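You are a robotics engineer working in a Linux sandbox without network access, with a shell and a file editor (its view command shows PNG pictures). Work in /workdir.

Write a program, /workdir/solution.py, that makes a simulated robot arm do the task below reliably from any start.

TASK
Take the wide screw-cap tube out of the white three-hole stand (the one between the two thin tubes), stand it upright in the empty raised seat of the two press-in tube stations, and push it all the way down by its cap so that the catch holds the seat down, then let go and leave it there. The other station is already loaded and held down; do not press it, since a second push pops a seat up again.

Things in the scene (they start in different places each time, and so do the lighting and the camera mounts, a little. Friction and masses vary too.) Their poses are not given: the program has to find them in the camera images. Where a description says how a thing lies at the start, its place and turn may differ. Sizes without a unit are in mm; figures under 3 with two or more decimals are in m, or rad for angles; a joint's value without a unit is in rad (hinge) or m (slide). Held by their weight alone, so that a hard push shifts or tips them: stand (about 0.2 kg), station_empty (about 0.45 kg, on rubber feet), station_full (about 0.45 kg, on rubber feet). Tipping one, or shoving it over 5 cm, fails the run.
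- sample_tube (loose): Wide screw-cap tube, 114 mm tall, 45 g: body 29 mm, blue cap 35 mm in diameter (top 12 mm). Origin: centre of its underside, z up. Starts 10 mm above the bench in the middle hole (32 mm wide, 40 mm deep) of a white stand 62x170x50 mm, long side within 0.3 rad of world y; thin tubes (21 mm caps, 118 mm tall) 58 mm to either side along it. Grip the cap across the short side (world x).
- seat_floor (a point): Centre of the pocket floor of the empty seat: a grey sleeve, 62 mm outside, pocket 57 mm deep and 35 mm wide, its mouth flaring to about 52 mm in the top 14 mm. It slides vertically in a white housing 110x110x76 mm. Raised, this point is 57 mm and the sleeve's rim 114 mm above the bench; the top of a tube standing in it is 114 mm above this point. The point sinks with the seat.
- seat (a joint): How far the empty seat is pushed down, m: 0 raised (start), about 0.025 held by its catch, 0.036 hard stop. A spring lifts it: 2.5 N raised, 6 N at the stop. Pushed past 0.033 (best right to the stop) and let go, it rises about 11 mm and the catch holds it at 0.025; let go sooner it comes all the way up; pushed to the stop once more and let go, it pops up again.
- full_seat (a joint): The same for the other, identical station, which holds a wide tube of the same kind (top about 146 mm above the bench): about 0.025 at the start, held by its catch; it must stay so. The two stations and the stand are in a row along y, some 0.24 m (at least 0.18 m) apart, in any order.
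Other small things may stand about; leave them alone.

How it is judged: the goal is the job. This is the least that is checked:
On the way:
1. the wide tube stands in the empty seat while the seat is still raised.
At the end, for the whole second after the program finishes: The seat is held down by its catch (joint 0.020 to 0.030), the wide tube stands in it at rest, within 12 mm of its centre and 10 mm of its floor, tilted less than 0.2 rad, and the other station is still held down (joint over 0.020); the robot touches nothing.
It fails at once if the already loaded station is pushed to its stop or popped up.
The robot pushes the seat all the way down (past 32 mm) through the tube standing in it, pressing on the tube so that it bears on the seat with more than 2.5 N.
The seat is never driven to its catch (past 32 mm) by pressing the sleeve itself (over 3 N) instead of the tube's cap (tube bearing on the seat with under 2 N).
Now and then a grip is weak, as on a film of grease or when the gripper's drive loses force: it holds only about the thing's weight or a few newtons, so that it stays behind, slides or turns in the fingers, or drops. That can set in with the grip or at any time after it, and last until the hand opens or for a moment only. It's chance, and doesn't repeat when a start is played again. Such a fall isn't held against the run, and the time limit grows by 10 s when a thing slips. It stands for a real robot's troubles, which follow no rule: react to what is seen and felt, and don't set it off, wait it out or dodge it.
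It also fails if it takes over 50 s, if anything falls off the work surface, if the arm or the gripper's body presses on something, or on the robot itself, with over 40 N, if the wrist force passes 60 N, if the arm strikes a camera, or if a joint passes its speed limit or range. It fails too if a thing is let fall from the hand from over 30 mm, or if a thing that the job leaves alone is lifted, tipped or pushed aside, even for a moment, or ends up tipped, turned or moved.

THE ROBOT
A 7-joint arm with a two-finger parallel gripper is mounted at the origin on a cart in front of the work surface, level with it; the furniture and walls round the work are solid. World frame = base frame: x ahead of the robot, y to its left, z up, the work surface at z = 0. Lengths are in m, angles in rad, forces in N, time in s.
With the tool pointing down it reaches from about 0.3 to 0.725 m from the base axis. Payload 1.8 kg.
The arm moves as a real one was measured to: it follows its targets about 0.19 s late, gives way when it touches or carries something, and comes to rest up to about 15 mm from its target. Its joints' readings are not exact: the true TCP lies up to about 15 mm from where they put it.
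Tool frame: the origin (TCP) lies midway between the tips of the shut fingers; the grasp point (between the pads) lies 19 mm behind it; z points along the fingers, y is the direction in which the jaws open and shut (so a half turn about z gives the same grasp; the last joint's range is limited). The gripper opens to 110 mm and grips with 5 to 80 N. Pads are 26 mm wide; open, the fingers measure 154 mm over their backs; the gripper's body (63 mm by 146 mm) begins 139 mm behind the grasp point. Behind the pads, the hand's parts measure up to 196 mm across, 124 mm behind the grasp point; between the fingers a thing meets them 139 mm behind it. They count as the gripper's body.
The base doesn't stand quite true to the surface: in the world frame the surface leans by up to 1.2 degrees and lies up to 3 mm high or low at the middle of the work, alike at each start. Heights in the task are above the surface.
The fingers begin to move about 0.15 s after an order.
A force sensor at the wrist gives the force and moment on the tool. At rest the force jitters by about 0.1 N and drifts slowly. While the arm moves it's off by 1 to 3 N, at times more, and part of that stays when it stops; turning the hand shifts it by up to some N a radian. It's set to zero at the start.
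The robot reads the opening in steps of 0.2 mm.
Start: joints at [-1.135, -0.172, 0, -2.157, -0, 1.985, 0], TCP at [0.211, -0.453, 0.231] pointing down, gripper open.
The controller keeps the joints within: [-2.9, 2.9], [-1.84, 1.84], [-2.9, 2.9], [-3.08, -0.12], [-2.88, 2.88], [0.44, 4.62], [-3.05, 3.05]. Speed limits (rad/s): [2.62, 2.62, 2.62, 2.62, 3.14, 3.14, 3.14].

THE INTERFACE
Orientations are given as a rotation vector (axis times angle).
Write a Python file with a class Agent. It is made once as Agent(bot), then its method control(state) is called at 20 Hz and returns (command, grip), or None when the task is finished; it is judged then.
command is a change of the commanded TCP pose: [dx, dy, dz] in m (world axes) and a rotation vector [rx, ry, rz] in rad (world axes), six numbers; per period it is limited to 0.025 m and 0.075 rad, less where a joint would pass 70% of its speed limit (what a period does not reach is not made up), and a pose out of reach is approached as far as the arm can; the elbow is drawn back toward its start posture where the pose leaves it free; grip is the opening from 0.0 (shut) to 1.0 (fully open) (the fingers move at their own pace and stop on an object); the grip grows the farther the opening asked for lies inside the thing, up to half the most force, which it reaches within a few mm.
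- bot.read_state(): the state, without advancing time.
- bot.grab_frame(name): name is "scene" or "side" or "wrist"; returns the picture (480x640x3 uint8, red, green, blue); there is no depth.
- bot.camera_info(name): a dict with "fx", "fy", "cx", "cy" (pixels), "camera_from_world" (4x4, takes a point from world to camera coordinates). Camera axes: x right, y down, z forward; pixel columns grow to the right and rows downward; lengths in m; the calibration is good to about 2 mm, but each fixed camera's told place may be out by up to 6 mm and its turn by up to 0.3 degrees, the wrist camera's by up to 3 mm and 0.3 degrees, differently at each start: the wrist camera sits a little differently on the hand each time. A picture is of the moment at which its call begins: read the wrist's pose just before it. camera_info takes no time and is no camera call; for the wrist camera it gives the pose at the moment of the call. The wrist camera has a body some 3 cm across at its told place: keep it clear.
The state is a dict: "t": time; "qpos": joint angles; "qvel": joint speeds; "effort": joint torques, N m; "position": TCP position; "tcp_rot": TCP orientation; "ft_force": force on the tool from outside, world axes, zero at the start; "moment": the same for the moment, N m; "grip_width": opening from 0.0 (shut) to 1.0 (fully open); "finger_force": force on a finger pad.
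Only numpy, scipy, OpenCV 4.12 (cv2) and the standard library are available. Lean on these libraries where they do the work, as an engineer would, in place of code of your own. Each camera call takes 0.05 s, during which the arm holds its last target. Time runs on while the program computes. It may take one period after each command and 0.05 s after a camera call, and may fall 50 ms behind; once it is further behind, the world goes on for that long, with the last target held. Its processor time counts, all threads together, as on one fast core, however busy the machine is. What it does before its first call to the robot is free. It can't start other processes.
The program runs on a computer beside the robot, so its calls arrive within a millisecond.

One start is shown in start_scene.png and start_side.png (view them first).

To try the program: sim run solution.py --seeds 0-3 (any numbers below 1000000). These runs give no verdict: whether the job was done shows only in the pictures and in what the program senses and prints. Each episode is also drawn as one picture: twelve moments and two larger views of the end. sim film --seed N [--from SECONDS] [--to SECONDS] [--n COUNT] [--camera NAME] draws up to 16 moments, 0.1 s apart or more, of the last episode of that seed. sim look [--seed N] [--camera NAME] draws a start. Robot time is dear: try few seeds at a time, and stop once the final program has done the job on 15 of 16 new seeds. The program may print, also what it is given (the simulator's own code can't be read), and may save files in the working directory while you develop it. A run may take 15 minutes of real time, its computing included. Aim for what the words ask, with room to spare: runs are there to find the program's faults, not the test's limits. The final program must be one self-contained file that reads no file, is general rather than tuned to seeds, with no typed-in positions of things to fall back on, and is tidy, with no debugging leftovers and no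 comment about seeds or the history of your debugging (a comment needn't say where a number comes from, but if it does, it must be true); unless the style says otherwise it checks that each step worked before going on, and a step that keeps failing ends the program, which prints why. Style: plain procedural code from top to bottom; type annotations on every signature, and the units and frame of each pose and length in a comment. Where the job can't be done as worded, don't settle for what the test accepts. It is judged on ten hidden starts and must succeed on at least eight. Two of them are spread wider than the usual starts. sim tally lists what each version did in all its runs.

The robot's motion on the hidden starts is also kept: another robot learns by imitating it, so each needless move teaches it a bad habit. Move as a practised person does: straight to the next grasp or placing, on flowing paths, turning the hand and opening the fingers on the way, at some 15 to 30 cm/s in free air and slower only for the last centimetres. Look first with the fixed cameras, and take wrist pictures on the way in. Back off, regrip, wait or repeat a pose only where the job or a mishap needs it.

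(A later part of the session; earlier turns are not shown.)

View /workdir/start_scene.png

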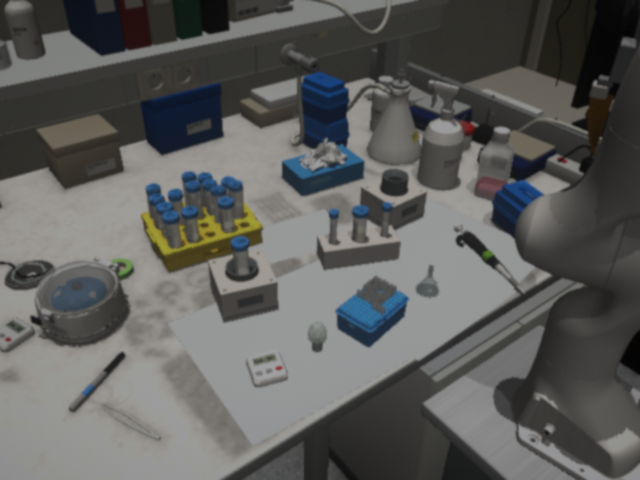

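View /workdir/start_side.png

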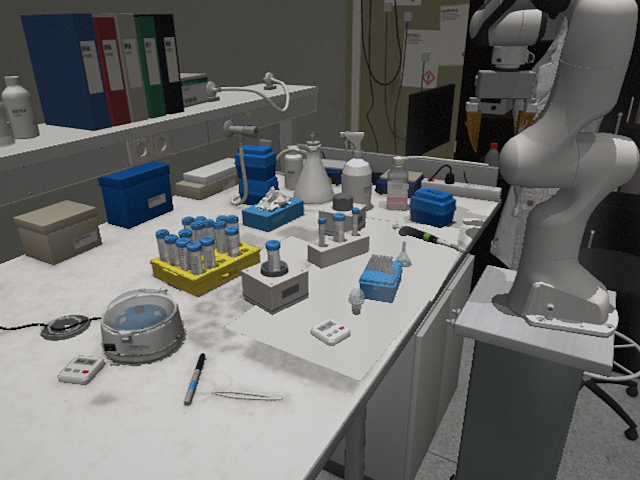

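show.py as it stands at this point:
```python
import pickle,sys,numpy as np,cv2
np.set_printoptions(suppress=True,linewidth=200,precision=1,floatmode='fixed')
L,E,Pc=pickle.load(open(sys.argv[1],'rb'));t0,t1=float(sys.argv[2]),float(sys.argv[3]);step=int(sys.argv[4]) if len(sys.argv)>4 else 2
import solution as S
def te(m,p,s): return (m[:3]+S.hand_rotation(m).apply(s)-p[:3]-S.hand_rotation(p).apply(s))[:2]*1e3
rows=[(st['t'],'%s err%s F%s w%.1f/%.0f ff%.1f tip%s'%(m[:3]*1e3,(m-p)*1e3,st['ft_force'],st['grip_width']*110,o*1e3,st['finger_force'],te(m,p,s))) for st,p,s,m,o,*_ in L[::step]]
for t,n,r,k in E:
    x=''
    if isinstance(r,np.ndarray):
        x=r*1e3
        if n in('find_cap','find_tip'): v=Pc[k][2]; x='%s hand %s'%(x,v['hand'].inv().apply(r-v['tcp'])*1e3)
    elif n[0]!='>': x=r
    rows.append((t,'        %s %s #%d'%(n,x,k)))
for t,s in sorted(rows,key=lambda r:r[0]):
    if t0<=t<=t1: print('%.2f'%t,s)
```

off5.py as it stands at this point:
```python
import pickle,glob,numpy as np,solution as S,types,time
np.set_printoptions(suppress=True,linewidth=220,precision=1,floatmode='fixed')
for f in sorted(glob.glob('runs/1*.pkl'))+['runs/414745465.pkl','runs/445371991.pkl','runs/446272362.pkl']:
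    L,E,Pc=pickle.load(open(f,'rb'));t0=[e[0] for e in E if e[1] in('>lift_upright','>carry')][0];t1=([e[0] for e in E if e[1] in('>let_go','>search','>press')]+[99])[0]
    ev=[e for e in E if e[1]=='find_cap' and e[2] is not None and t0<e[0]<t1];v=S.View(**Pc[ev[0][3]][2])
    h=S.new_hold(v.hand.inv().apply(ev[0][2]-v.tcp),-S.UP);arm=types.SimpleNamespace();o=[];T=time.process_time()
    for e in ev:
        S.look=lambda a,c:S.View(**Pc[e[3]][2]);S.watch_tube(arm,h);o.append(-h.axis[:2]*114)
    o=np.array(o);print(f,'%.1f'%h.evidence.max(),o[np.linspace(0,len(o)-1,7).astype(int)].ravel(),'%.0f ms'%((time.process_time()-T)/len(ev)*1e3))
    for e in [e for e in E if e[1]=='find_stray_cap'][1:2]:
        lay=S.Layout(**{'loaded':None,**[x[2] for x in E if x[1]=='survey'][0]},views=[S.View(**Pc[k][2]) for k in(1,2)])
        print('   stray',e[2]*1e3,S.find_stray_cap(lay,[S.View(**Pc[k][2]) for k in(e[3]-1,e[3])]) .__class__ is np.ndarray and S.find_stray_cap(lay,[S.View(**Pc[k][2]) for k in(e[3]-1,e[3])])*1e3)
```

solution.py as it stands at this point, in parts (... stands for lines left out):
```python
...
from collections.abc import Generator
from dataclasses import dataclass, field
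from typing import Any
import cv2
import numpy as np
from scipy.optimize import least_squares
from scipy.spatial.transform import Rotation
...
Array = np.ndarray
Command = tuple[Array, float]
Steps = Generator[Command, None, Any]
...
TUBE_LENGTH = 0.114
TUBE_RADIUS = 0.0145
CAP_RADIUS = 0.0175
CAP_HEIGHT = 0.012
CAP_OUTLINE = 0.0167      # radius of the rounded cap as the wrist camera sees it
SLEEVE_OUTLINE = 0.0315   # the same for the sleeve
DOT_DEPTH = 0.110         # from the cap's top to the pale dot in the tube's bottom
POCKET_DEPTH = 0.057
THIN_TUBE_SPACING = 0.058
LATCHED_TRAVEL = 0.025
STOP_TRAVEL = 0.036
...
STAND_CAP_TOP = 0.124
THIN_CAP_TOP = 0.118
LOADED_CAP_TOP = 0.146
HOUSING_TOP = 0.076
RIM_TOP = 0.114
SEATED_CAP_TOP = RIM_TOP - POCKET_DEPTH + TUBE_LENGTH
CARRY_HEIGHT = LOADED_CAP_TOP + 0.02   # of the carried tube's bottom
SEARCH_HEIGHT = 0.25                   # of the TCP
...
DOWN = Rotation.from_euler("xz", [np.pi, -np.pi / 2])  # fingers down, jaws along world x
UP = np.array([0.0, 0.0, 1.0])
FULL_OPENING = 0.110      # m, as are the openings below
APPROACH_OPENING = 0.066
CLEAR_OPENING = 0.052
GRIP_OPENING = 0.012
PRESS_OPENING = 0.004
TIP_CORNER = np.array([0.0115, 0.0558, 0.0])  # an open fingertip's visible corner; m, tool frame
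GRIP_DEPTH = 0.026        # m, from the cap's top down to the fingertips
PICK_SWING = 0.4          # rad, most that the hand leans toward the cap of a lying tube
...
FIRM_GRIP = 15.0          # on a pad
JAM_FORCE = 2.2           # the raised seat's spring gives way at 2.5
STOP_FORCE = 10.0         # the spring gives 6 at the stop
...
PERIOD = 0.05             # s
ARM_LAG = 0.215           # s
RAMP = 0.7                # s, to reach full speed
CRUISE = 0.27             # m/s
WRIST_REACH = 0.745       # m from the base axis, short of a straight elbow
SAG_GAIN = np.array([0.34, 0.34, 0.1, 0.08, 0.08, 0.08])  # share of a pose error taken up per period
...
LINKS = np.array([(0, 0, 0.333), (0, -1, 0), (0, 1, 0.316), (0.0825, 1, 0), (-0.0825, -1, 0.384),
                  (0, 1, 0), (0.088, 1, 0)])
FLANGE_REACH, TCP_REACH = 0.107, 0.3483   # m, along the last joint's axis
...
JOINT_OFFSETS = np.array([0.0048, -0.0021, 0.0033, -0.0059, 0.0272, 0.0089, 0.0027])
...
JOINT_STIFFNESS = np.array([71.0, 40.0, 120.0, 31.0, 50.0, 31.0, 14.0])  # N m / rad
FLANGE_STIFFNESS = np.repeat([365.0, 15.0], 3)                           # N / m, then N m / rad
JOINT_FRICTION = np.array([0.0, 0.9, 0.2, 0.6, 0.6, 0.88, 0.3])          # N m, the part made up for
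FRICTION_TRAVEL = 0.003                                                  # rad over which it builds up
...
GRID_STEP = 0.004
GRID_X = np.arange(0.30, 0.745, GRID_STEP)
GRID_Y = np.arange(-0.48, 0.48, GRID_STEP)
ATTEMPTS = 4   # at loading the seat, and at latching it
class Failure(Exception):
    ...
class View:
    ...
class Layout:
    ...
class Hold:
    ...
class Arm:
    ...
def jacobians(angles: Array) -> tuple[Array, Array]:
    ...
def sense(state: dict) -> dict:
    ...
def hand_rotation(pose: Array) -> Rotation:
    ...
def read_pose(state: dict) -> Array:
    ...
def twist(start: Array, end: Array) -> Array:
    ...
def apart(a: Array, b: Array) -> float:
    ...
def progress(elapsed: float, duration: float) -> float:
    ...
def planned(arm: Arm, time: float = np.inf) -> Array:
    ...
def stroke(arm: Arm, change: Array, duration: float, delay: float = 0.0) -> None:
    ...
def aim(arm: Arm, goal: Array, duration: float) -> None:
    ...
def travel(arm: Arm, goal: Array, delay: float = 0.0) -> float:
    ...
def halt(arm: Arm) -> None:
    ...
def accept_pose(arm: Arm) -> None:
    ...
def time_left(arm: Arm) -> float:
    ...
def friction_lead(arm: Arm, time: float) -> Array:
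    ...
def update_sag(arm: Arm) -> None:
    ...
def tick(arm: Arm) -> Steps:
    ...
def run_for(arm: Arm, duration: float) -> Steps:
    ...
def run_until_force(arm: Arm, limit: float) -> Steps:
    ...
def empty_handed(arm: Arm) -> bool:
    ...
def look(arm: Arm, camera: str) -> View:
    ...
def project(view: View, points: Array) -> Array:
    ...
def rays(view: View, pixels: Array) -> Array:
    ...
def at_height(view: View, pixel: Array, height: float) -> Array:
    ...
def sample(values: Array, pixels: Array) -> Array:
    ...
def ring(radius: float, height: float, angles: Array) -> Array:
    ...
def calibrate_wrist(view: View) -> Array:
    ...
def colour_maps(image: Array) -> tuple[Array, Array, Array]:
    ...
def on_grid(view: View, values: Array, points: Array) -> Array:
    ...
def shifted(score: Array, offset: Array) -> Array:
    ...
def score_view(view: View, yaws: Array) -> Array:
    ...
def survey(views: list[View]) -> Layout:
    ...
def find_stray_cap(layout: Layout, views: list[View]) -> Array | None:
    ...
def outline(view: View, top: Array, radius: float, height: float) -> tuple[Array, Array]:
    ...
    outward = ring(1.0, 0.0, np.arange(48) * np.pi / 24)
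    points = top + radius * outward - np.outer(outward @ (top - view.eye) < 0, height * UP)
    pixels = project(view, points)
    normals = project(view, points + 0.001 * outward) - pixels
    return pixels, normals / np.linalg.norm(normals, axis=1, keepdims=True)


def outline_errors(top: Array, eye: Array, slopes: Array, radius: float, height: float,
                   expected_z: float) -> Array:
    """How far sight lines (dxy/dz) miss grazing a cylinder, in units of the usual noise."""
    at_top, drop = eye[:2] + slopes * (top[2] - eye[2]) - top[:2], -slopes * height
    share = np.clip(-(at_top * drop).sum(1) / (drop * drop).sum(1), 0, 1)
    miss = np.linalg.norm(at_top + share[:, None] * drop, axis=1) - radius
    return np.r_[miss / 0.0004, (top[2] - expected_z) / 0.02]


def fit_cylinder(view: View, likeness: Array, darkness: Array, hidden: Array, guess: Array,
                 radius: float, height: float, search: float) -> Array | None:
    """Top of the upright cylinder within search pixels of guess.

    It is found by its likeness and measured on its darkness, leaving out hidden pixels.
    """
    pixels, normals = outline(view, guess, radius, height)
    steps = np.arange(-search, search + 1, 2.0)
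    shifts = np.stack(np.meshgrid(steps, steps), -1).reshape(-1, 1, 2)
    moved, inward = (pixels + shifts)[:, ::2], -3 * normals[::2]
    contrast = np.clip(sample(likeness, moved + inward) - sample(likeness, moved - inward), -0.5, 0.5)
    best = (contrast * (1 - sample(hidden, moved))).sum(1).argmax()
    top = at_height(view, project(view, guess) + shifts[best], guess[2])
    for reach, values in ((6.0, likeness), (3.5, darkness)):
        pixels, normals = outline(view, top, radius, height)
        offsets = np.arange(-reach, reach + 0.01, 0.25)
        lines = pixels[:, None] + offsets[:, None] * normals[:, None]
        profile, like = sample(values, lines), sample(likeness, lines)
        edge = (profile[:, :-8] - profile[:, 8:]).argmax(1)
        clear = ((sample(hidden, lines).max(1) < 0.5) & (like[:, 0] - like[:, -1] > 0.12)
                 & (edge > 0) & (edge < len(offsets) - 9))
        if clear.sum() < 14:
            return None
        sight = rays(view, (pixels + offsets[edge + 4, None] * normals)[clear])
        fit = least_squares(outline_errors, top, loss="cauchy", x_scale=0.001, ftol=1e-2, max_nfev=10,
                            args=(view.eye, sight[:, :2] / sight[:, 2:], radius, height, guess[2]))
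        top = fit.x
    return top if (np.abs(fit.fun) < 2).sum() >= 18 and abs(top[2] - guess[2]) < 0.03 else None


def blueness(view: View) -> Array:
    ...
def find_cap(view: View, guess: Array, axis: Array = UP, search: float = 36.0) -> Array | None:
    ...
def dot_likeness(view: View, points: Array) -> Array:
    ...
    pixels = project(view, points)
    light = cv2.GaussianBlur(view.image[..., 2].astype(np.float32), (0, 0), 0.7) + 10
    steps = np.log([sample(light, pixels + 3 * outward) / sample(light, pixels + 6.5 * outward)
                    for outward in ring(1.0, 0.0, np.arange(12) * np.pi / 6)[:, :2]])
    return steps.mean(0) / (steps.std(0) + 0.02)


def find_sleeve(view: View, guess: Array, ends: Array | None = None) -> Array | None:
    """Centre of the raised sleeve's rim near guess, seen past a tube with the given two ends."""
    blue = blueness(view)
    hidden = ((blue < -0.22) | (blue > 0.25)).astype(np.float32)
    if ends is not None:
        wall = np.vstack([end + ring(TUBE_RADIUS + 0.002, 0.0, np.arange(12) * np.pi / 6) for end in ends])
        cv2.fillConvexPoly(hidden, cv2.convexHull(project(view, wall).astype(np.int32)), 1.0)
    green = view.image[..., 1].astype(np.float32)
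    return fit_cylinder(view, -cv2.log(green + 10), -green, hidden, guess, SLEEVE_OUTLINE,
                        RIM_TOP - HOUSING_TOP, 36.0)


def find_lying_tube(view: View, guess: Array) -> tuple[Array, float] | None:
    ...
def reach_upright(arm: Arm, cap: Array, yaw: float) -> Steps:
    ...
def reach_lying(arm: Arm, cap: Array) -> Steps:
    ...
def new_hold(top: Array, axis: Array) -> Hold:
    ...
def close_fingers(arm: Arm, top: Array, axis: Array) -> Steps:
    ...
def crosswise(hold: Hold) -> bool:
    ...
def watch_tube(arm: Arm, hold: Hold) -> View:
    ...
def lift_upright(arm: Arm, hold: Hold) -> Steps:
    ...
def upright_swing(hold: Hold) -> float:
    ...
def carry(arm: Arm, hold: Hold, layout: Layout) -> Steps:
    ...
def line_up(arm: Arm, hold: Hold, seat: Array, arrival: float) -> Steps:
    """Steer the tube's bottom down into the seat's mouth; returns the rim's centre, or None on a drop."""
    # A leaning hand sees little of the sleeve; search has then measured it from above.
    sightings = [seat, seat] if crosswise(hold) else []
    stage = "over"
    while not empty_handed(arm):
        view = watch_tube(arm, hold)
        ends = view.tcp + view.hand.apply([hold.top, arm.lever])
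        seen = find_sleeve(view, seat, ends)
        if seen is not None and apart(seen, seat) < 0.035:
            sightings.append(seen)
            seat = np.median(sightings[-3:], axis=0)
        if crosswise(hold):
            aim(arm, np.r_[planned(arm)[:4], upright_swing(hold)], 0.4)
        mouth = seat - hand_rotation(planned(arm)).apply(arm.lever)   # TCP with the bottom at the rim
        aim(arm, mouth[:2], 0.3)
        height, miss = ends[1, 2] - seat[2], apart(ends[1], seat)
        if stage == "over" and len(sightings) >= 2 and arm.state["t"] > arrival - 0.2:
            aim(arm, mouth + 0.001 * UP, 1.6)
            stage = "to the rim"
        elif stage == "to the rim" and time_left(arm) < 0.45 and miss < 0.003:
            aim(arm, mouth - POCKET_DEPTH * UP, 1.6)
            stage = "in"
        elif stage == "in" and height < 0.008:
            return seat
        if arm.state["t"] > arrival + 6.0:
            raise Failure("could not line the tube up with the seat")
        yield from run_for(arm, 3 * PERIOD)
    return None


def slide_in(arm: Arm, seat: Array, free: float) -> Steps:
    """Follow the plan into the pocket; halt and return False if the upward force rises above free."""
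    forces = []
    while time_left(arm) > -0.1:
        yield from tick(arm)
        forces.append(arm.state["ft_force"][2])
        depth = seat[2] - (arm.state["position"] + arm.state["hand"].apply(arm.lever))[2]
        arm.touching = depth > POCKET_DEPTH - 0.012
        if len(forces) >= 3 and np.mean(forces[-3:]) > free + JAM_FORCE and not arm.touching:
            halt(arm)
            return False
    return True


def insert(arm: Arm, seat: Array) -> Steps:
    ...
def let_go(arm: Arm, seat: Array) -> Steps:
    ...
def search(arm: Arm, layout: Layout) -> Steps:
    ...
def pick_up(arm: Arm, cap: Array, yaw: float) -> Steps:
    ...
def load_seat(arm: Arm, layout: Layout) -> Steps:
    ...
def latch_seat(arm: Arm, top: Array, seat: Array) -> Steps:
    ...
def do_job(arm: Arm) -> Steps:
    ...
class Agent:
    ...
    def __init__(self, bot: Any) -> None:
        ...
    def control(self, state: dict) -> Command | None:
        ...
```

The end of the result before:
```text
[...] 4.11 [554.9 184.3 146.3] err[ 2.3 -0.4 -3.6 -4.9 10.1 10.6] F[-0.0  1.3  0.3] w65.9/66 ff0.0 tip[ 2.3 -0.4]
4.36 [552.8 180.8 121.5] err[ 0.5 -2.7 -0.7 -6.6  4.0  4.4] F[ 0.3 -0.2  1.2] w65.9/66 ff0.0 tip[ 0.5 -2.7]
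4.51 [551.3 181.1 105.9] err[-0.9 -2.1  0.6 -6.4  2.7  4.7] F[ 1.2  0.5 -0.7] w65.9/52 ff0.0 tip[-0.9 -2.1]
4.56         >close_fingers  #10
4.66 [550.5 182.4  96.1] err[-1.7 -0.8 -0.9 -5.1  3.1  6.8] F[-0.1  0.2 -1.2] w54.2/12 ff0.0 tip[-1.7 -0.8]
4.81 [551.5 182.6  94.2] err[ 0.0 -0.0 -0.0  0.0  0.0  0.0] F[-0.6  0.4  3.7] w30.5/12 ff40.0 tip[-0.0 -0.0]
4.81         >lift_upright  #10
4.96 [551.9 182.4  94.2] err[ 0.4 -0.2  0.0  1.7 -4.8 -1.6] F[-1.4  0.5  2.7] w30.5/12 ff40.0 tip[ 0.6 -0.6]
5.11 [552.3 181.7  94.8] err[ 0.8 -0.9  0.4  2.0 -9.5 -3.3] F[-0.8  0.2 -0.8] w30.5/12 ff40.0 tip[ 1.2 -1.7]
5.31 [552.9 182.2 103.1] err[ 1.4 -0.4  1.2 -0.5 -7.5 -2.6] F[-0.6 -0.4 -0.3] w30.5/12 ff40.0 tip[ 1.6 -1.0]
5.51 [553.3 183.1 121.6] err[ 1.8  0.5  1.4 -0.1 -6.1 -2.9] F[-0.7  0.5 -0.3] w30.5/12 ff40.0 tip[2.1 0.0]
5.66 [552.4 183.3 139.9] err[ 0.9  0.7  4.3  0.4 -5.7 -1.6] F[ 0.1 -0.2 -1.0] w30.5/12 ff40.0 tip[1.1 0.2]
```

```bash
cd /workdir && python3 show.py runs/9164000544.pkl 7.6 11.6 1 | grep -v find_ | cut -c1-150; python3 show.py runs/9163161817.pkl 9.6 13 2 | cut -c1-150
```

```text
7.62 [535.9 326.7 244.9] err[ 4.4 -0.1  0.5 -0.0 -2.0  6.3] F[ 0.6 -0.3 -0.1] w30.5/12 ff40.8 tip[ 3.9 -0.3]
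7.67 [535.6 327.2 242.6] err[ 4.1  0.4  0.6  0.3 -2.8  6.0] F[ 0.9  0.5 -0.4] w30.5/12 ff40.8 tip[3.6 0.1]
7.72 [535.4 327.6 239.9] err[ 3.9  0.8  0.5  0.2 -3.2  5.3] F[ 0.1  0.2 -1.3] w30.5/12 ff40.8 tip[3.5 0.5]
7.82 [535.1 327.8 233.1] err[ 3.6  1.0 -0.3  0.3 -4.3  3.9] F[ 0.2  0.2 -1.0] w30.5/12 ff40.8 tip[3.3 0.6]
7.87 [534.7 327.6 229.7] err[ 3.3  0.7 -0.7  0.2 -5.2  4.2] F[ 0.9  0.8 -0.8] w30.5/12 ff40.8 tip[2.9 0.3]
7.92 [534.6 327.3 226.2] err[ 3.2  0.4 -0.9 -0.1 -5.8  3.7] F[ 0.3  0.8 -1.2] w30.5/12 ff40.8 tip[ 2.8 -0.1]
8.02 [534.3 326.8 219.2] err[ 2.9 -0.3 -1.6 -0.2 -6.9  2.4] F[ 0.4  0.2 -1.0] w30.5/12 ff40.8 tip[ 2.7 -0.9]
8.07 [534.0 326.4 216.0] err[ 2.5 -0.7 -1.6 -0.3 -7.7  2.4] F[ 0.2 -0.0 -2.1] w30.5/12 ff40.8 tip[ 2.3 -1.3]
8.12 [533.8 326.2 212.9] err[ 2.3 -0.9 -1.5 -0.4 -8.1  1.8] F[ 0.3 -0.1 -1.1] w30.5/12 ff40.8 tip[ 2.2 -1.6]
8.22 [533.4 325.9 207.0] err[ 1.9 -1.4 -1.4 -0.5 -8.8  0.3] F[ 0.2  0.8 -1.2] w30.5/12 ff40.8 tip[ 1.9 -2.1]
8.27 [533.0 325.8 204.4] err[ 1.6 -1.5 -1.1 -0.4 -9.5  0.1] F[ 0.0  0.2 -0.6] w30.5/12 ff40.8 tip[ 1.6 -2.3]
8.32 [532.8 325.7 202.2] err[ 1.3 -1.6 -0.8 -0.4 -9.9 -0.4] F[ 0.8  0.8 -0.4] w30.5/12 ff40.8 tip[ 1.4 -2.4]
8.37         >insert  #28
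8.42 [532.4 325.7 198.3] err[  0.9  -1.6  -0.6  -0.0 -10.7  -1.8] F[ 0.3  0.4 -0.5] w30.5/12 ff40.8 tip[ 1.1 -2.5]
8.47 [532.2 325.7 196.9] err[  0.7  -1.6  -0.5   0.1 -11.2  -2.2] F[ 0.1  0.1 -0.6] w30.5/12 ff40.8 tip[ 0.9 -2.5]
8.52 [532.1 325.8 195.7] err[  0.6  -1.5  -0.3   0.3 -11.5  -2.9] F[-0.6  0.6 -1.0] w30.5/12 ff40.8 tip[ 0.8 -2.5]
8.52         >slide_in  #28
8.57 [532.1 325.8 194.6] err[  0.6  -1.5  -0.2   0.4 -11.8  -3.9] F[-0.1 -0.1 -1.0] w30.5/12 ff40.8 tip[ 1.0 -2.5]
8.62 [532.1 325.9 193.4] err[  0.6  -1.4  -0.2   0.6 -12.1  -4.7] F[-0.2 -0.1  0.0] w30.5/12 ff40.8 tip[ 1.0 -2.4]
8.67 [532.2 325.9 192.2] err[  0.7  -1.4  -0.1   0.8 -12.4  -5.7] F[-0.5  0.5 -0.2] w30.5/12 ff40.8 tip[ 1.2 -2.4]
8.72 [532.3 326.0 190.9] err[  0.8  -1.4  -0.0   1.0 -12.7  -6.7] F[0.1 0.6 0.4] w30.5/12 ff40.8 tip[ 1.4 -2.4]
8.77 [532.4 326.0 189.2] err[  0.9  -1.4  -0.0   1.1 -13.0  -7.4] F[-0.2 -0.3  0.3] w30.5/12 ff40.8 tip[ 1.6 -2.5]
8.82 [532.5 326.1 187.4] err[  1.0  -1.2   0.1   1.1 -12.9  -8.0] F[ 0.3  0.4 -0.5] w30.5/12 ff40.8 tip[ 1.6 -2.3]
8.87 [532.4 326.3 185.1] err[  0.9  -1.0   0.1   0.9 -12.5  -8.1] F[-0.8  0.9  0.3] w30.5/12 ff40.8 tip[ 1.6 -2.1]
8.92 [532.2 326.5 182.5] err[  0.7  -0.8   0.1   0.6 -12.1  -8.0] F[-1.2  0.7  2.1] w30.5/12 ff40.8 tip[ 1.4 -1.8]
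8.97 [532.2 327.1 180.0] err[  0.7  -0.3  13.6   0.4 -11.0  -8.3] F[-0.5  0.4  2.5] w30.5/12 ff40.8 tip[ 1.4 -1.2]
9.02 [532.1 327.5 177.5] err[  0.6   0.2  11.1   0.0 -10.0  -8.4] F[ 0.1 -0.5  0.7] w30.5/12 ff40.8 tip[ 1.3 -0.7]
9.07 [531.7 327.6 174.5] err[ 0.2  0.2  8.1 -0.4 -9.8 -7.4] F[ 0.5 -0.2  0.1] w30.5/12 ff40.8 tip[ 0.8 -0.6]
9.12 [530.5 327.2 171.7] err[ -1.0  -0.2   5.3  -1.0 -11.3  -3.4] F[-0.2 -0.7 -1.0] w30.5/12 ff40.8 tip[-0.8 -1.2]
9.17 [529.7 327.1 170.2] err[ -1.8  -0.3   3.8  -2.3 -11.4  -0.4] F[ 0.4 -0.1 -1.3] w30.5/12 ff40.8 tip[-1.8 -1.2]
9.22 [529.4 327.5 170.1] err[-2.1  0.1  3.6 -4.5 -9.7  1.1] F[-0.2 -0.7 -1.5] w30.5/12 ff40.8 tip[-2.2 -0.7]
9.27 [529.2 328.4 171.4] err[-2.3  1.0  3.6 -6.9 -6.6  2.5] F[-0.6 -0.2 -1.3] w30.5/12 ff40.8 tip[-2.5  0.5]
9.32 [528.9 329.4 174.0] err[-2.6  2.0  2.8 -8.4 -3.4  4.9] F[-0.3  0.5 -0.7] w30.5/12 ff40.8 tip[-3.0  1.8]
9.37 [529.0 330.2 178.1] err[-2.5  2.8  1.2 -8.4 -0.7  6.4] F[ 0.1  0.4 -1.0] w30.5/12 ff40.8 tip[-3.0  2.8]
9.42 [529.6 330.7 183.1] err[-1.9  3.3 -0.7 -7.9  1.3  6.4] F[ 0.6  0.5 -0.5] w30.5/12 ff40.8 tip[-2.5  3.4]
9.47 [530.4 330.9 188.5] err[-1.1  3.5 -1.9 -7.6  3.5  5.1] F[ 0.0  0.5 -0.2] w30.5/12 ff40.8 tip[-1.6  3.8]
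9.52 [531.0 330.9 193.2] err[-0.5  3.5 -2.1 -7.0  5.5  3.5] F[ 1.0 -0.1  0.9] w30.5/12 ff40.8 tip[-0.8  4.0]
9.57 [531.6 330.6 196.9] err[ 0.1  3.3 -0.9 -6.4  6.9  1.6] F[0.6 0.9 0.6] w30.5/12 ff40.8 tip[-0.1  3.9]
9.62 [531.9 330.1 199.4] err[ 0.4  2.7  1.0 -5.8  7.6  0.3] F[-0.1  0.5  0.3] w30.5/12 ff40.8 tip[0.4 3.4]
9.67 [532.0 329.5 200.7] err[ 0.5  2.2  2.3 -5.4  7.9 -0.4] F[0.4 0.3 0.1] w30.5/12 ff40.8 tip[0.5 2.8]
9.67         >slide_in  #28
9.72 [532.0 329.0 201.2] err[ 0.4  1.6  2.8 -4.8  7.5 -0.3] F[0.0 0.4 0.5] w30.5/12 ff40.8 tip[0.5 2.3]
9.77 [532.0 328.6 201.2] err[ 0.5  1.2  2.8 -4.4  7.0  0.0] F[-0.1  0.5 -0.0] w30.5/12 ff40.8 tip[0.5 1.8]
9.82 [532.0 328.2 201.1] err[ 0.5  0.9  2.7 -3.9  6.4  0.3] F[-0.2  0.4  0.1] w30.5/12 ff40.8 tip[0.4 1.4]
9.87 [532.1 328.1 201.0] err[ 0.6  0.7  2.6 -3.5  6.1  0.2] F[-0.2  0.1 -0.1] w30.5/12 ff40.8 tip[0.6 1.2]
9.92 [532.2 327.8 200.9] err[ 0.7  0.5  2.5 -3.3  5.6  0.1] F[ 0.1  0.3 -0.1] w30.5/12 ff40.8 tip[0.7 0.9]
9.97 [532.1 327.8 200.8] err[ 0.6  0.4  2.5 -3.0  5.1  0.1] F[0.0 0.5 0.1] w30.5/12 ff40.8 tip[0.6 0.8]
10.02 [531.8 327.5 200.3] err[ 0.3  0.1  2.1 -2.8  4.2  0.7] F[-0.4  0.3  0.2] w30.5/12 ff40.8 tip[0.2 0.5]
10.07 [531.6 327.2 199.2] err[ 0.0 -0.1  1.5 -2.8  3.4  0.8] F[-0.1  1.0 -0.8] w30.5/12 ff40.8 tip[-0.0  0.2]
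10.12 [531.4 327.1 197.7] err[-0.2 -0.3  0.7 -2.7  2.9  0.6] F[ 0.1  1.0 -0.5] w30.5/12 ff40.8 tip[-0.2 -0.1]
10.17 [531.1 326.8 195.9] err[-0.5 -0.6 -0.1 -2.7  2.3  0.4] F[ 0.0  0.4 -0.1] w30.5/12 ff40.8 tip[-0.5 -0.4]
10.22 [530.8 326.6 193.8] err[-0.7 -0.8 -0.8 -2.6  1.8  0.3] F[-0.3  0.2  0.4] w30.5/12 ff40.8 tip[-0.7 -0.6]
10.27 [530.7 326.4 191.5] err[-0.8 -0.9 -1.4 -2.7  1.3  0.3] F[-0.7  0.6 -0.1] w30.5/12 ff40.8 tip[-0.8 -0.8]
10.32 [530.8 326.4 188.9] err[-0.7 -1.0 -1.9 -2.7  1.0  0.3] F[-0.5 -0.4 -0.4] w30.5/12 ff40.8 tip[-0.8 -0.9]
10.37 [530.9 326.4 186.1] err[-0.6 -1.0 -2.3 -2.7  0.7  0.2] F[-0.4  0.2 -0.2] w30.5/12 ff40.8 tip[-0.6 -0.9]
10.42 [531.1 326.4 183.0] err[-0.4 -1.0 -2.5 -2.8  0.5  0.2] F[-0.0  0.2 -0.9] w30.5/12 ff40.8 tip[-0.5 -0.9]
10.47 [531.3 326.5 179.9] err[-0.2 -0.9 -2.7 -3.0  0.3  0.2] F[ 0.3  1.1 -0.1] w30.5/12 ff40.8 tip[-0.3 -0.9]
10.52 [531.4 326.5 176.5] err[-0.1 -0.9 -2.8 -2.9  0.0  0.3] F[ 0.1 -0.5  0.8] w30.5/12 ff40.8 tip[-0.1 -0.9]
10.57 [531.6 326.6 173.2] err[ 0.1 -0.8 -2.8 -3.0 -0.2  0.3] F[ 0.1  0.0 -0.2] w30.5/12 ff40.8 tip[ 0.0 -0.8]
10.62 [531.7 326.6 169.9] err[ 0.2 -0.7 -2.8 -2.9 -0.4  0.3] F[ 0.3  0.8 -0.8] w30.5/12 ff40.8 tip[ 0.2 -0.8]
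10.67 [531.8 326.6 166.5] err[ 0.3 -0.8 -2.9 -2.9 -0.7  0.4] F[-0.4  0.2 -0.4] w30.5/12 ff40.8 tip[ 0.3 -0.8]
10.72 [531.9 326.7 163.3] err[ 0.4 -0.7 -2.8 -2.9 -0.8  0.3] F[ 0.3 -0.8 -0.4] w30.5/12 ff40.8 tip[ 0.3 -0.7]
10.77 [531.9 326.7 160.1] err[ 0.4 -0.7 -2.7 -2.8 -1.1  0.3] F[ 1.0  0.6 -0.5] w30.5/12 ff40.8 tip[ 0.3 -0.8]
10.82 [531.9 326.7 157.0] err[ 0.4 -0.6 -2.4 -2.8 -1.2  0.2] F[ 0.8  0.1 -0.6] w30.5/12 ff40.8 tip[ 0.4 -0.7]
10.87 [531.8 326.8 154.1] err[ 0.3 -0.5 -2.1 -2.5 -1.3  0.1] F[0.5 0.4 0.1] w30.5/12 ff40.8 tip[ 0.3 -0.7]
10.92 [531.8 326.8 151.3] err[ 0.3 -0.6 -1.8 -2.4 -1.5  0.0] F[ 0.3 -0.4  0.4] w30.5/12 ff40.8 tip[ 0.2 -0.7]
10.97 [531.7 326.8 148.6] err[ 0.2 -0.6 -1.5 -2.4 -1.7  0.1] F[ 0.4  0.0 -0.5] w30.5/12 ff40.8 tip[ 0.2 -0.7]
11.02 [531.6 326.8 146.3] err[ 0.1 -0.5 -1.1 -2.2 -1.9  0.1] F[0.3 0.4 0.2] w30.5/12 ff40.8 tip[ 0.1 -0.7]
11.07 [531.5 326.8 144.3] err[ 0.0 -0.6 -0.9 -2.0 -2.2  0.0] F[0.2 0.6 0.3] w30.5/12 ff40.8 tip[ 0.0 -0.8]
11.12 [531.5 326.8 142.6] err[-0.0 -0.6 -0.6 -2.0 -2.4 -0.1] F[-0.0  0.5 -0.5] w30.5/12 ff40.8 tip[-0.0 -0.8]
11.17 [531.5 326.7 141.3] err[-0.0 -0.7 -0.3 -2.0 -2.7 -0.3] F[0.5 0.4 0.2] w30.5/12 ff40.8 tip[ 0.0 -0.9]
11.22 [531.5 326.7 140.3] err[ 0.0 -0.6 -0.0 -1.9 -2.9 -0.6] F[0.2 0.5 1.0] w30.5/12 ff40.8 tip[ 0.1 -0.9]
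11.27 [531.7 326.6 140.0] err[ 0.2 -0.7  0.5 -2.0 -3.1 -1.0] F[-0.2  0.1  1.3] w30.5/12 ff40.8 tip[ 0.3 -1.0]
11.32 [531.7 326.7 140.0] err[ 0.2 -0.7  1.1 -1.7 -3.3 -1.4] F[-0.1  0.0  1.9] w30.5/12 ff40.8 tip[ 0.3 -0.9]
11.37 [531.7 326.8 140.0] err[ 0.2 -0.6  1.5 -1.6 -3.5 -1.6] F[-0.3  0.1  1.7] w30.5/12 ff40.8 tip[ 0.3 -0.9]
11.42 [531.7 326.9 140.0] err[ 0.2 -0.5  1.6 -1.3 -3.8 -1.8] F[-0.1 -0.0  1.5] w30.5/56 ff40.8 tip[ 0.3 -0.8]
11.42         >let_go  #28
11.47 [531.7 326.9 140.0] err[ 0.2 -0.4  1.6 -1.1 -4.2 -2.1] F[-0.3  0.0  1.9] w30.5/56 ff40.8 tip[ 0.3 -0.8]
11.52 [531.6 327.0 140.0] err[ 0.1 -0.4  1.6 -0.9 -4.4 -2.3] F[-0.1  0.0  1.5] w30.5/56 ff40.8 tip[ 0.1 -0.4]
11.57 [531.6 327.1 140.0] err[ 0.1 -0.3  1.6 -0.8 -4.6 -2.5] F[-0.1  0.2  1.3] w30.5/56 ff40.8 tip[ 0.1 -0.3]
9.61 [ 678.5 -185.8  138.4] err[-0.8 -0.6  2.3 -2.7  0.4  0.7] F[-0.7  0.4  1.2] w30.5/12 ff40.0 tip[-0.9 -0.5]
9.66         >let_go  #26
9.71 [ 678.5 -185.8  138.4] err[-0.8 -0.5  2.5 -2.7  0.4  0.6] F[-0.6  0.6  1.5] w30.5/56 ff40.0 tip[-0.8 -0.5]
9.81 [ 678.5 -185.8  138.4] err[-0.8 -0.6  2.5 -2.8  0.4  0.5] F[-0.7  0.4  1.8] w30.5/56 ff40.0 tip[-0.8 -0.6]
9.91 [ 678.6 -185.8  138.5] err[-0.7 -0.6  2.6 -2.6  0.3  0.3] F[-0.1  0.3  0.5] w50.3/56 ff0.0 tip[-0.7 -0.6]
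10.01 [ 678.9 -185.8  139.0] err[-0.4 -0.5  3.1 -2.6  0.3  0.0] F[-0.2  0.0 -0.7] w55.3/56 ff0.0 tip[-0.4 -0.5]
10.11 [ 679.3 -185.5  143.4] err[ 0.0 -0.4  3.7 -2.2  0.7  1.2] F[ 0.3  0.5 -1.0] w55.9/56 ff0.0 tip[ 0.0 -0.4]
10.21 [ 680.0 -185.1  153.6] err[ 0.7 -0.3  2.1 -2.1  1.5  1.7] F[ 0.4 -0.4 -1.8] w56.0/56 ff0.0 tip[ 0.7 -0.3]
10.31         find_cap [ 679.2 -184.2  169.6] hand [-0.7  1.3 -9.3] #27
10.31         >latch_seat  #27
10.36 [ 681.1 -184.3  173.5] err[ 1.9  0.0  0.4 -1.8  1.6 -2.8] F[ 0.4 -0.0  1.4] w56.0/4 ff0.0 tip[1.9 0.0]
10.46 [ 681.1 -183.9  182.1] err[ 1.9  0.3  2.9 -1.5  1.1 -6.1] F[-0.2 -0.4  1.7] w56.0/4 ff0.0 tip[1.9 0.3]
10.56 [ 680.5 -183.6  184.8] err[ 1.3  0.5  5.1 -1.6  1.1 -6.5] F[-0.3  0.6  0.5] w46.9/4 ff0.0 tip[1.3 0.5]
10.66 [ 680.3 -183.5  184.6] err[ 1.1  0.7  4.9 -1.5  1.3 -5.9] F[ 0.2  0.3 -0.6] w13.9/4 ff0.0 tip[1.1 0.7]
10.76 [ 679.7 -183.4  183.9] err[ 0.6  0.8  4.3 -1.5  1.6 -4.5] F[ 0.6  0.1 -0.0] w5.2/4 ff0.0 tip[0.6 0.8]
10.86 [ 679.0 -183.1  181.5] err[-0.2  1.1  2.7 -1.4  2.1 -2.9] F[-0.0 -0.1  0.0] w4.1/4 ff0.0 tip[-0.2  1.1]
10.91         >run_until_force  #27
10.96 [ 678.3 -183.0  177.6] err[-0.9  1.2  0.8 -1.5  2.3 -1.9] F[-0.0  0.7  0.4] w4.0/4 ff0.0 tip[-0.9  1.2]
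11.06 [ 678.0 -183.0  172.5] err[-1.1  1.1 -0.7 -1.6  2.5 -1.1] F[0.1 0.2 0.2] w4.0/4 ff0.2 tip[-1.1  1.1]
11.16 [ 678.8 -183.5  167.0] err[-0.3  0.7 -0.9 -1.9  2.2 -1.8] F[-0.6 -0.2  2.2] w4.0/4 ff1.0 tip[-0.3  0.7]
11.26 [ 679.8 -184.0  161.1] err[ 0.6  0.1 -0.0 -2.4  1.8 -3.1] F[-1.1  0.1  3.1] w4.0/4 ff1.5 tip[0.6 0.1]
11.36 [ 680.5 -184.4  155.2] err[ 1.4 -0.2  1.6 -2.6  1.3 -4.6] F[-1.4  0.4  4.7] w4.0/4 ff2.0 tip[ 1.4 -0.2]
11.46 [ 680.9 -184.5  149.3] err[ 1.7 -0.3  3.5 -2.6  0.9 -6.1] F[-0.4  0.8  6.6] w4.0/4 ff2.6 tip[ 1.7 -0.3]
11.56 [ 681.0 -184.5  143.8] err[ 1.9 -0.4  5.8 -2.6  0.6 -7.5] F[-1.1 -0.1  6.8] w4.0/4 ff3.0 tip[ 1.9 -0.4]
11.66 [ 680.5 -184.4  137.6] err[ 1.4 -0.3  7.3 -2.7  0.4 -7.5] F[-1.4  0.2  5.9] w4.0/4 ff2.6 tip[ 1.4 -0.3]
11.76 [ 682.3 -184.8  136.0] err[  3.1  -0.6  21.4  -2.5  -1.2 -13.4] F[-1.2  0.5 10.1] w4.0/4 ff3.7 tip[ 3.1 -0.6]
11.86 [ 683.0 -184.7  135.6] err[  3.8  -0.6  21.1  -2.1  -1.8 -15.4] F[-1.2  1.0 13.8] w4.0/4 ff6.5 tip[ 3.8 -0.6]
11.96 [ 683.1 -184.7  135.9] err[  3.9  -0.5  21.3  -2.0  -2.0 -15.7] F[-1.1  1.0 11.3] w4.0/4 ff5.5 tip[ 3.9 -0.5]
12.06 [ 681.5 -184.5  136.3] err[  2.4  -0.3  20.2  -2.2  -1.1 -12.0] F[-0.5  0.8  6.8] w4.0/4 ff3.1 tip[ 2.4 -0.3]
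12.16 [ 678.1 -183.8  137.2] err[-1.1  0.4 14.9 -2.4  1.0 -2.9] F[-0.5  0.3  4.0] w4.0/4 ff2.1 tip[-1.1  0.4]
12.26 [ 676.5 -183.3  143.2] err[-2.7  0.8  9.3 -2.5  2.4  2.6] F[-0.0 -0.1  2.7] w4.0/4 ff1.9 tip[-2.7  0.8]
12.36 [ 675.7 -183.3  154.6] err[-3.5  0.9  5.0 -2.0  3.3  6.8] F[ 1.9  0.7 -0.6] w4.0/52 ff0.0 tip[-3.5  0.9]
12.46 [ 675.3 -183.3  167.4] err[-3.9  0.9  1.6  0.0  3.9  9.4] F[0.2 0.9 0.6] w4.0/52 ff0.0 tip[-3.9  0.9]
12.56 [ 675.9 -183.6  179.1] err[-3.2  0.5  0.1  2.0  3.3  7.9] F[0.1 0.4 0.3] w29.9/52 ff0.0 tip[-3.2  0.5]
12.66 [ 677.0 -183.9  186.8] err[-2.2  0.2  0.0  3.3  2.5  5.3] F[0.5 0.4 1.3] w49.2/52 ff0.0 tip[-2.2  0.2]
12.76 [ 677.7 -184.2  189.6] err[-1.5 -0.1  0.2  3.7  2.2  4.0] F[0.1 1.0 0.7] w51.6/52 ff0.0 tip[-1.5 -0.1]
12.81         find_cap [ 679.1 -184.7  146.6] hand [ 0.6 -1.6 43.0] #28
```

```bash
cd /workdir && cp solution.py prev.py && python3 - <<'E'
s=open('solution.py').read()
def rep(a,b):
    global s
    assert s.count(a)==1,a
    s=s.replace(a,b)
rep('''def outline_errors(top: Array, eye: Array, slopes: Array, radius: float, height: float,
                   expected_z: float) -> Array:
    """How far sight lines (dxy/dz) miss grazing a cylinder, in units of the usual noise."""
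    at_top, drop = eye[:2] + slopes * (top[2] - eye[2]) - top[:2], -slopes * height
''','''def outline_errors(top: Array, slopes: Array, radius: float, height: float, expected_z: float) -> Array:
    """How far sight lines (dxy/dz) miss grazing a cylinder whose top is given from the camera (m).

    The errors are in units of the usual noise.
    """
    at_top, drop = slopes * top[2] - top[:2], -slopes * height
''')
rep('''        fit = least_squares(outline_errors, top, loss="cauchy", x_scale=0.001, ftol=1e-2, max_nfev=10,
                            args=(view.eye, sight[:, :2] / sight[:, 2:], radius, height, guess[2]))
        top = fit.x
''','''        fit = least_squares(outline_errors, top - view.eye, loss="cauchy", ftol=1e-2, max_nfev=10,
                            args=(sight[:, :2] / sight[:, 2:], radius, height, guess[2] - view.eye[2]))
        top = view.eye + fit.x
''')
rep("if len(forces) >= 3 and np.mean(forces[-3:]) > free + JAM_FORCE and not arm.touching:","if len(forces) >= 5 and np.median(forces[-5:]) > free + JAM_FORCE and not arm.touching:")
rep('''halt and return False if the upward force rises above free."""''','''halt and return False if the upward force stays above free."""''')
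open('solution.py','w').write(s)
E
cat > cmpfit.py <<'E'
import pickle,glob,time,numpy as np,solution as S,prev as P
np.set_printoptions(suppress=True,linewidth=220,precision=1,floatmode='fixed')
T={S:0,P:0};n=0;miss={S:0,P:0}
for f in sorted(glob.glob('runs/*.pkl'))+sorted(glob.glob('keep/*.pkl'))[:3]:
    L,E,Pc=pickle.load(open(f,'rb'));tg=[e[0] for e in E if e[1]=='>lift_upright'][0];tl=[e[0] for e in E if e[1]=='>let_go'][0]
    out={S:[],P:[]};pre={S:[],P:[]};post={S:[],P:[]};sl={S:[],P:[]}
    for t,nm,r,k in E:
        if nm not in('find_cap','find_sleeve') or r is None: continue
        v=S.View(**Pc[k][2]);n+=1
        for M in(S,P):
            t0=time.process_time()
            if nm=='find_sleeve':
                l=[l for l in L if l[0]['t']>=t][0][2];b=v.tcp+v.hand.apply(l);x=M.find_sleeve(v,r+[.002,0,0],np.array([b,b+.114*S.UP]))
            else: x=M.find_cap(v,r+([0,0,0] if t<tl else [0,0,.012]))
            T[M]+=time.process_time()-t0
            if x is None: miss[M]+=1
            elif nm=='find_sleeve': sl[M].append(x)
            elif t<tg: pre[M].append(x)
            elif t<tl: out[M].append(v.hand.inv().apply(x-v.tcp))
            else: post[M].append(x[2]*1e3)
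    for M in(P,S): print(M.__name__[:4],'pre',np.mean(pre[M],0)*1e3,np.std(pre[M],0)*1e3,'held',np.mean(out[M],0)*1e3,np.std(out[M],0)*1e3,'sl',np.median(sl[M][-4:],0)*1e3,np.std(sl[M][-4:],0)*1e3,np.array(post[M]))
print(n,[(M.__name__,T[M]/n*1e3,miss[M]) for M in T])
E
python3 cmpfit.py
```

```text
prev pre [646.1   9.5 118.4] [0.0 0.0 0.0] held [ -0.8   0.4 -31.8] [0.0 0.0 0.0] sl [ 679.1 -184.0  111.4] [0.0 0.2 1.4] [171.5 147.1]
solu pre [646.3   8.4 121.9] [0.2 0.4 1.4] held [ -0.9   0.3 -31.4] [0.1 0.1 0.3] sl [ 679.1 -184.0  111.5] [0.0 0.2 1.2] [171.7 147.1]
prev pre [506.4  16.2 121.1] [0.0 0.0 0.0] held [  1.2   0.1 -29.2] [0.3 0.1 0.6] sl [529.9 324.9 110.4] [0.1 0.1 0.5] [170.2 145.4]
solu pre [506.3  15.7 121.7] [0.1 0.3 0.8] held [  1.4   0.1 -29.6] [0.1 0.1 0.3] sl [529.9 324.9 110.4] [0.1 0.1 0.5] [171.5 145.6]
prev pre [488.9 212.0 123.1] [0.1 0.4 1.0] held [  0.2   0.0 -27.4] [0.2 0.0 0.3] sl [ 643.8 -230.2  112.2] [0.0 0.2 0.7] [172.3 148.3]
solu pre [489.0 211.9 123.4] [0.1 0.4 1.1] held [ -0.1  -0.1 -26.6] [0.1 0.1 0.3] sl [ 643.8 -230.2  112.2] [0.0 0.2 0.7] [172.3 148.8]
prev pre [552.7 184.7 120.3] [0.9 1.8 3.0] held [ -0.6   0.1 -29.1] [0.1 0.0 0.3] sl [ 656.6 -233.6  112.8] [0.1 0.0 0.2] [173.7 147.2]
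solu pre [552.7 184.5 120.4] [0.9 1.8 3.0] held [ -0.7   0.1 -29.0] [0.2 0.1 0.6] sl [ 656.6 -233.6  112.8] [0.1 0.0 0.2] [179.8 147.2]
prev pre [506.3  15.9 121.4] [0.0 0.0 0.0] held [  1.3   0.1 -31.3] [0.1 0.0 0.2] sl [529.9 324.8 110.7] [0.1 0.1 0.6] [170.5 145.3]
solu pre [506.4  15.5 122.2] [0.1 0.4 0.8] held [  1.4   0.0 -31.3] [0.1 0.1 0.2] sl [529.9 324.8 110.7] [0.1 0.1 0.6] [170.4 145.1]
prev pre [491.6 238.3 117.5] [0.0 0.0 0.0] held [  2.2   0.0 -36.8] [0.0 0.0 0.0] sl [598.9  29.1 111.9] [0.0 0.1 0.3] [171.9 147.7]
solu pre [491.6 235.8 123.1] [0.2 1.0 2.6] held [  2.0  -0.2 -36.3] [0.1 0.1 0.3] sl [598.9  29.1 111.9] [0.0 0.1 0.3] [174.1 147.3]
prev pre [488.9 213.5 120.2] [0.2 1.8 3.6] held [  0.1   0.1 -29.4] [0.1 0.0 0.1] sl [ 643.7 -230.3  112.2] [0.1 0.1 0.2] [172.5 148.4]
solu pre [488.9 212.5 122.1] [0.2 1.7 3.6] held [ -0.2  -0.1 -28.8] [0.1 0.1 0.3] sl [ 643.7 -230.3  112.2] [0.1 0.1 0.2] [176.4 148.4]
303 [('solution', 13.335788874587449, 1), ('prev', 12.024626541254118, 1)]
```

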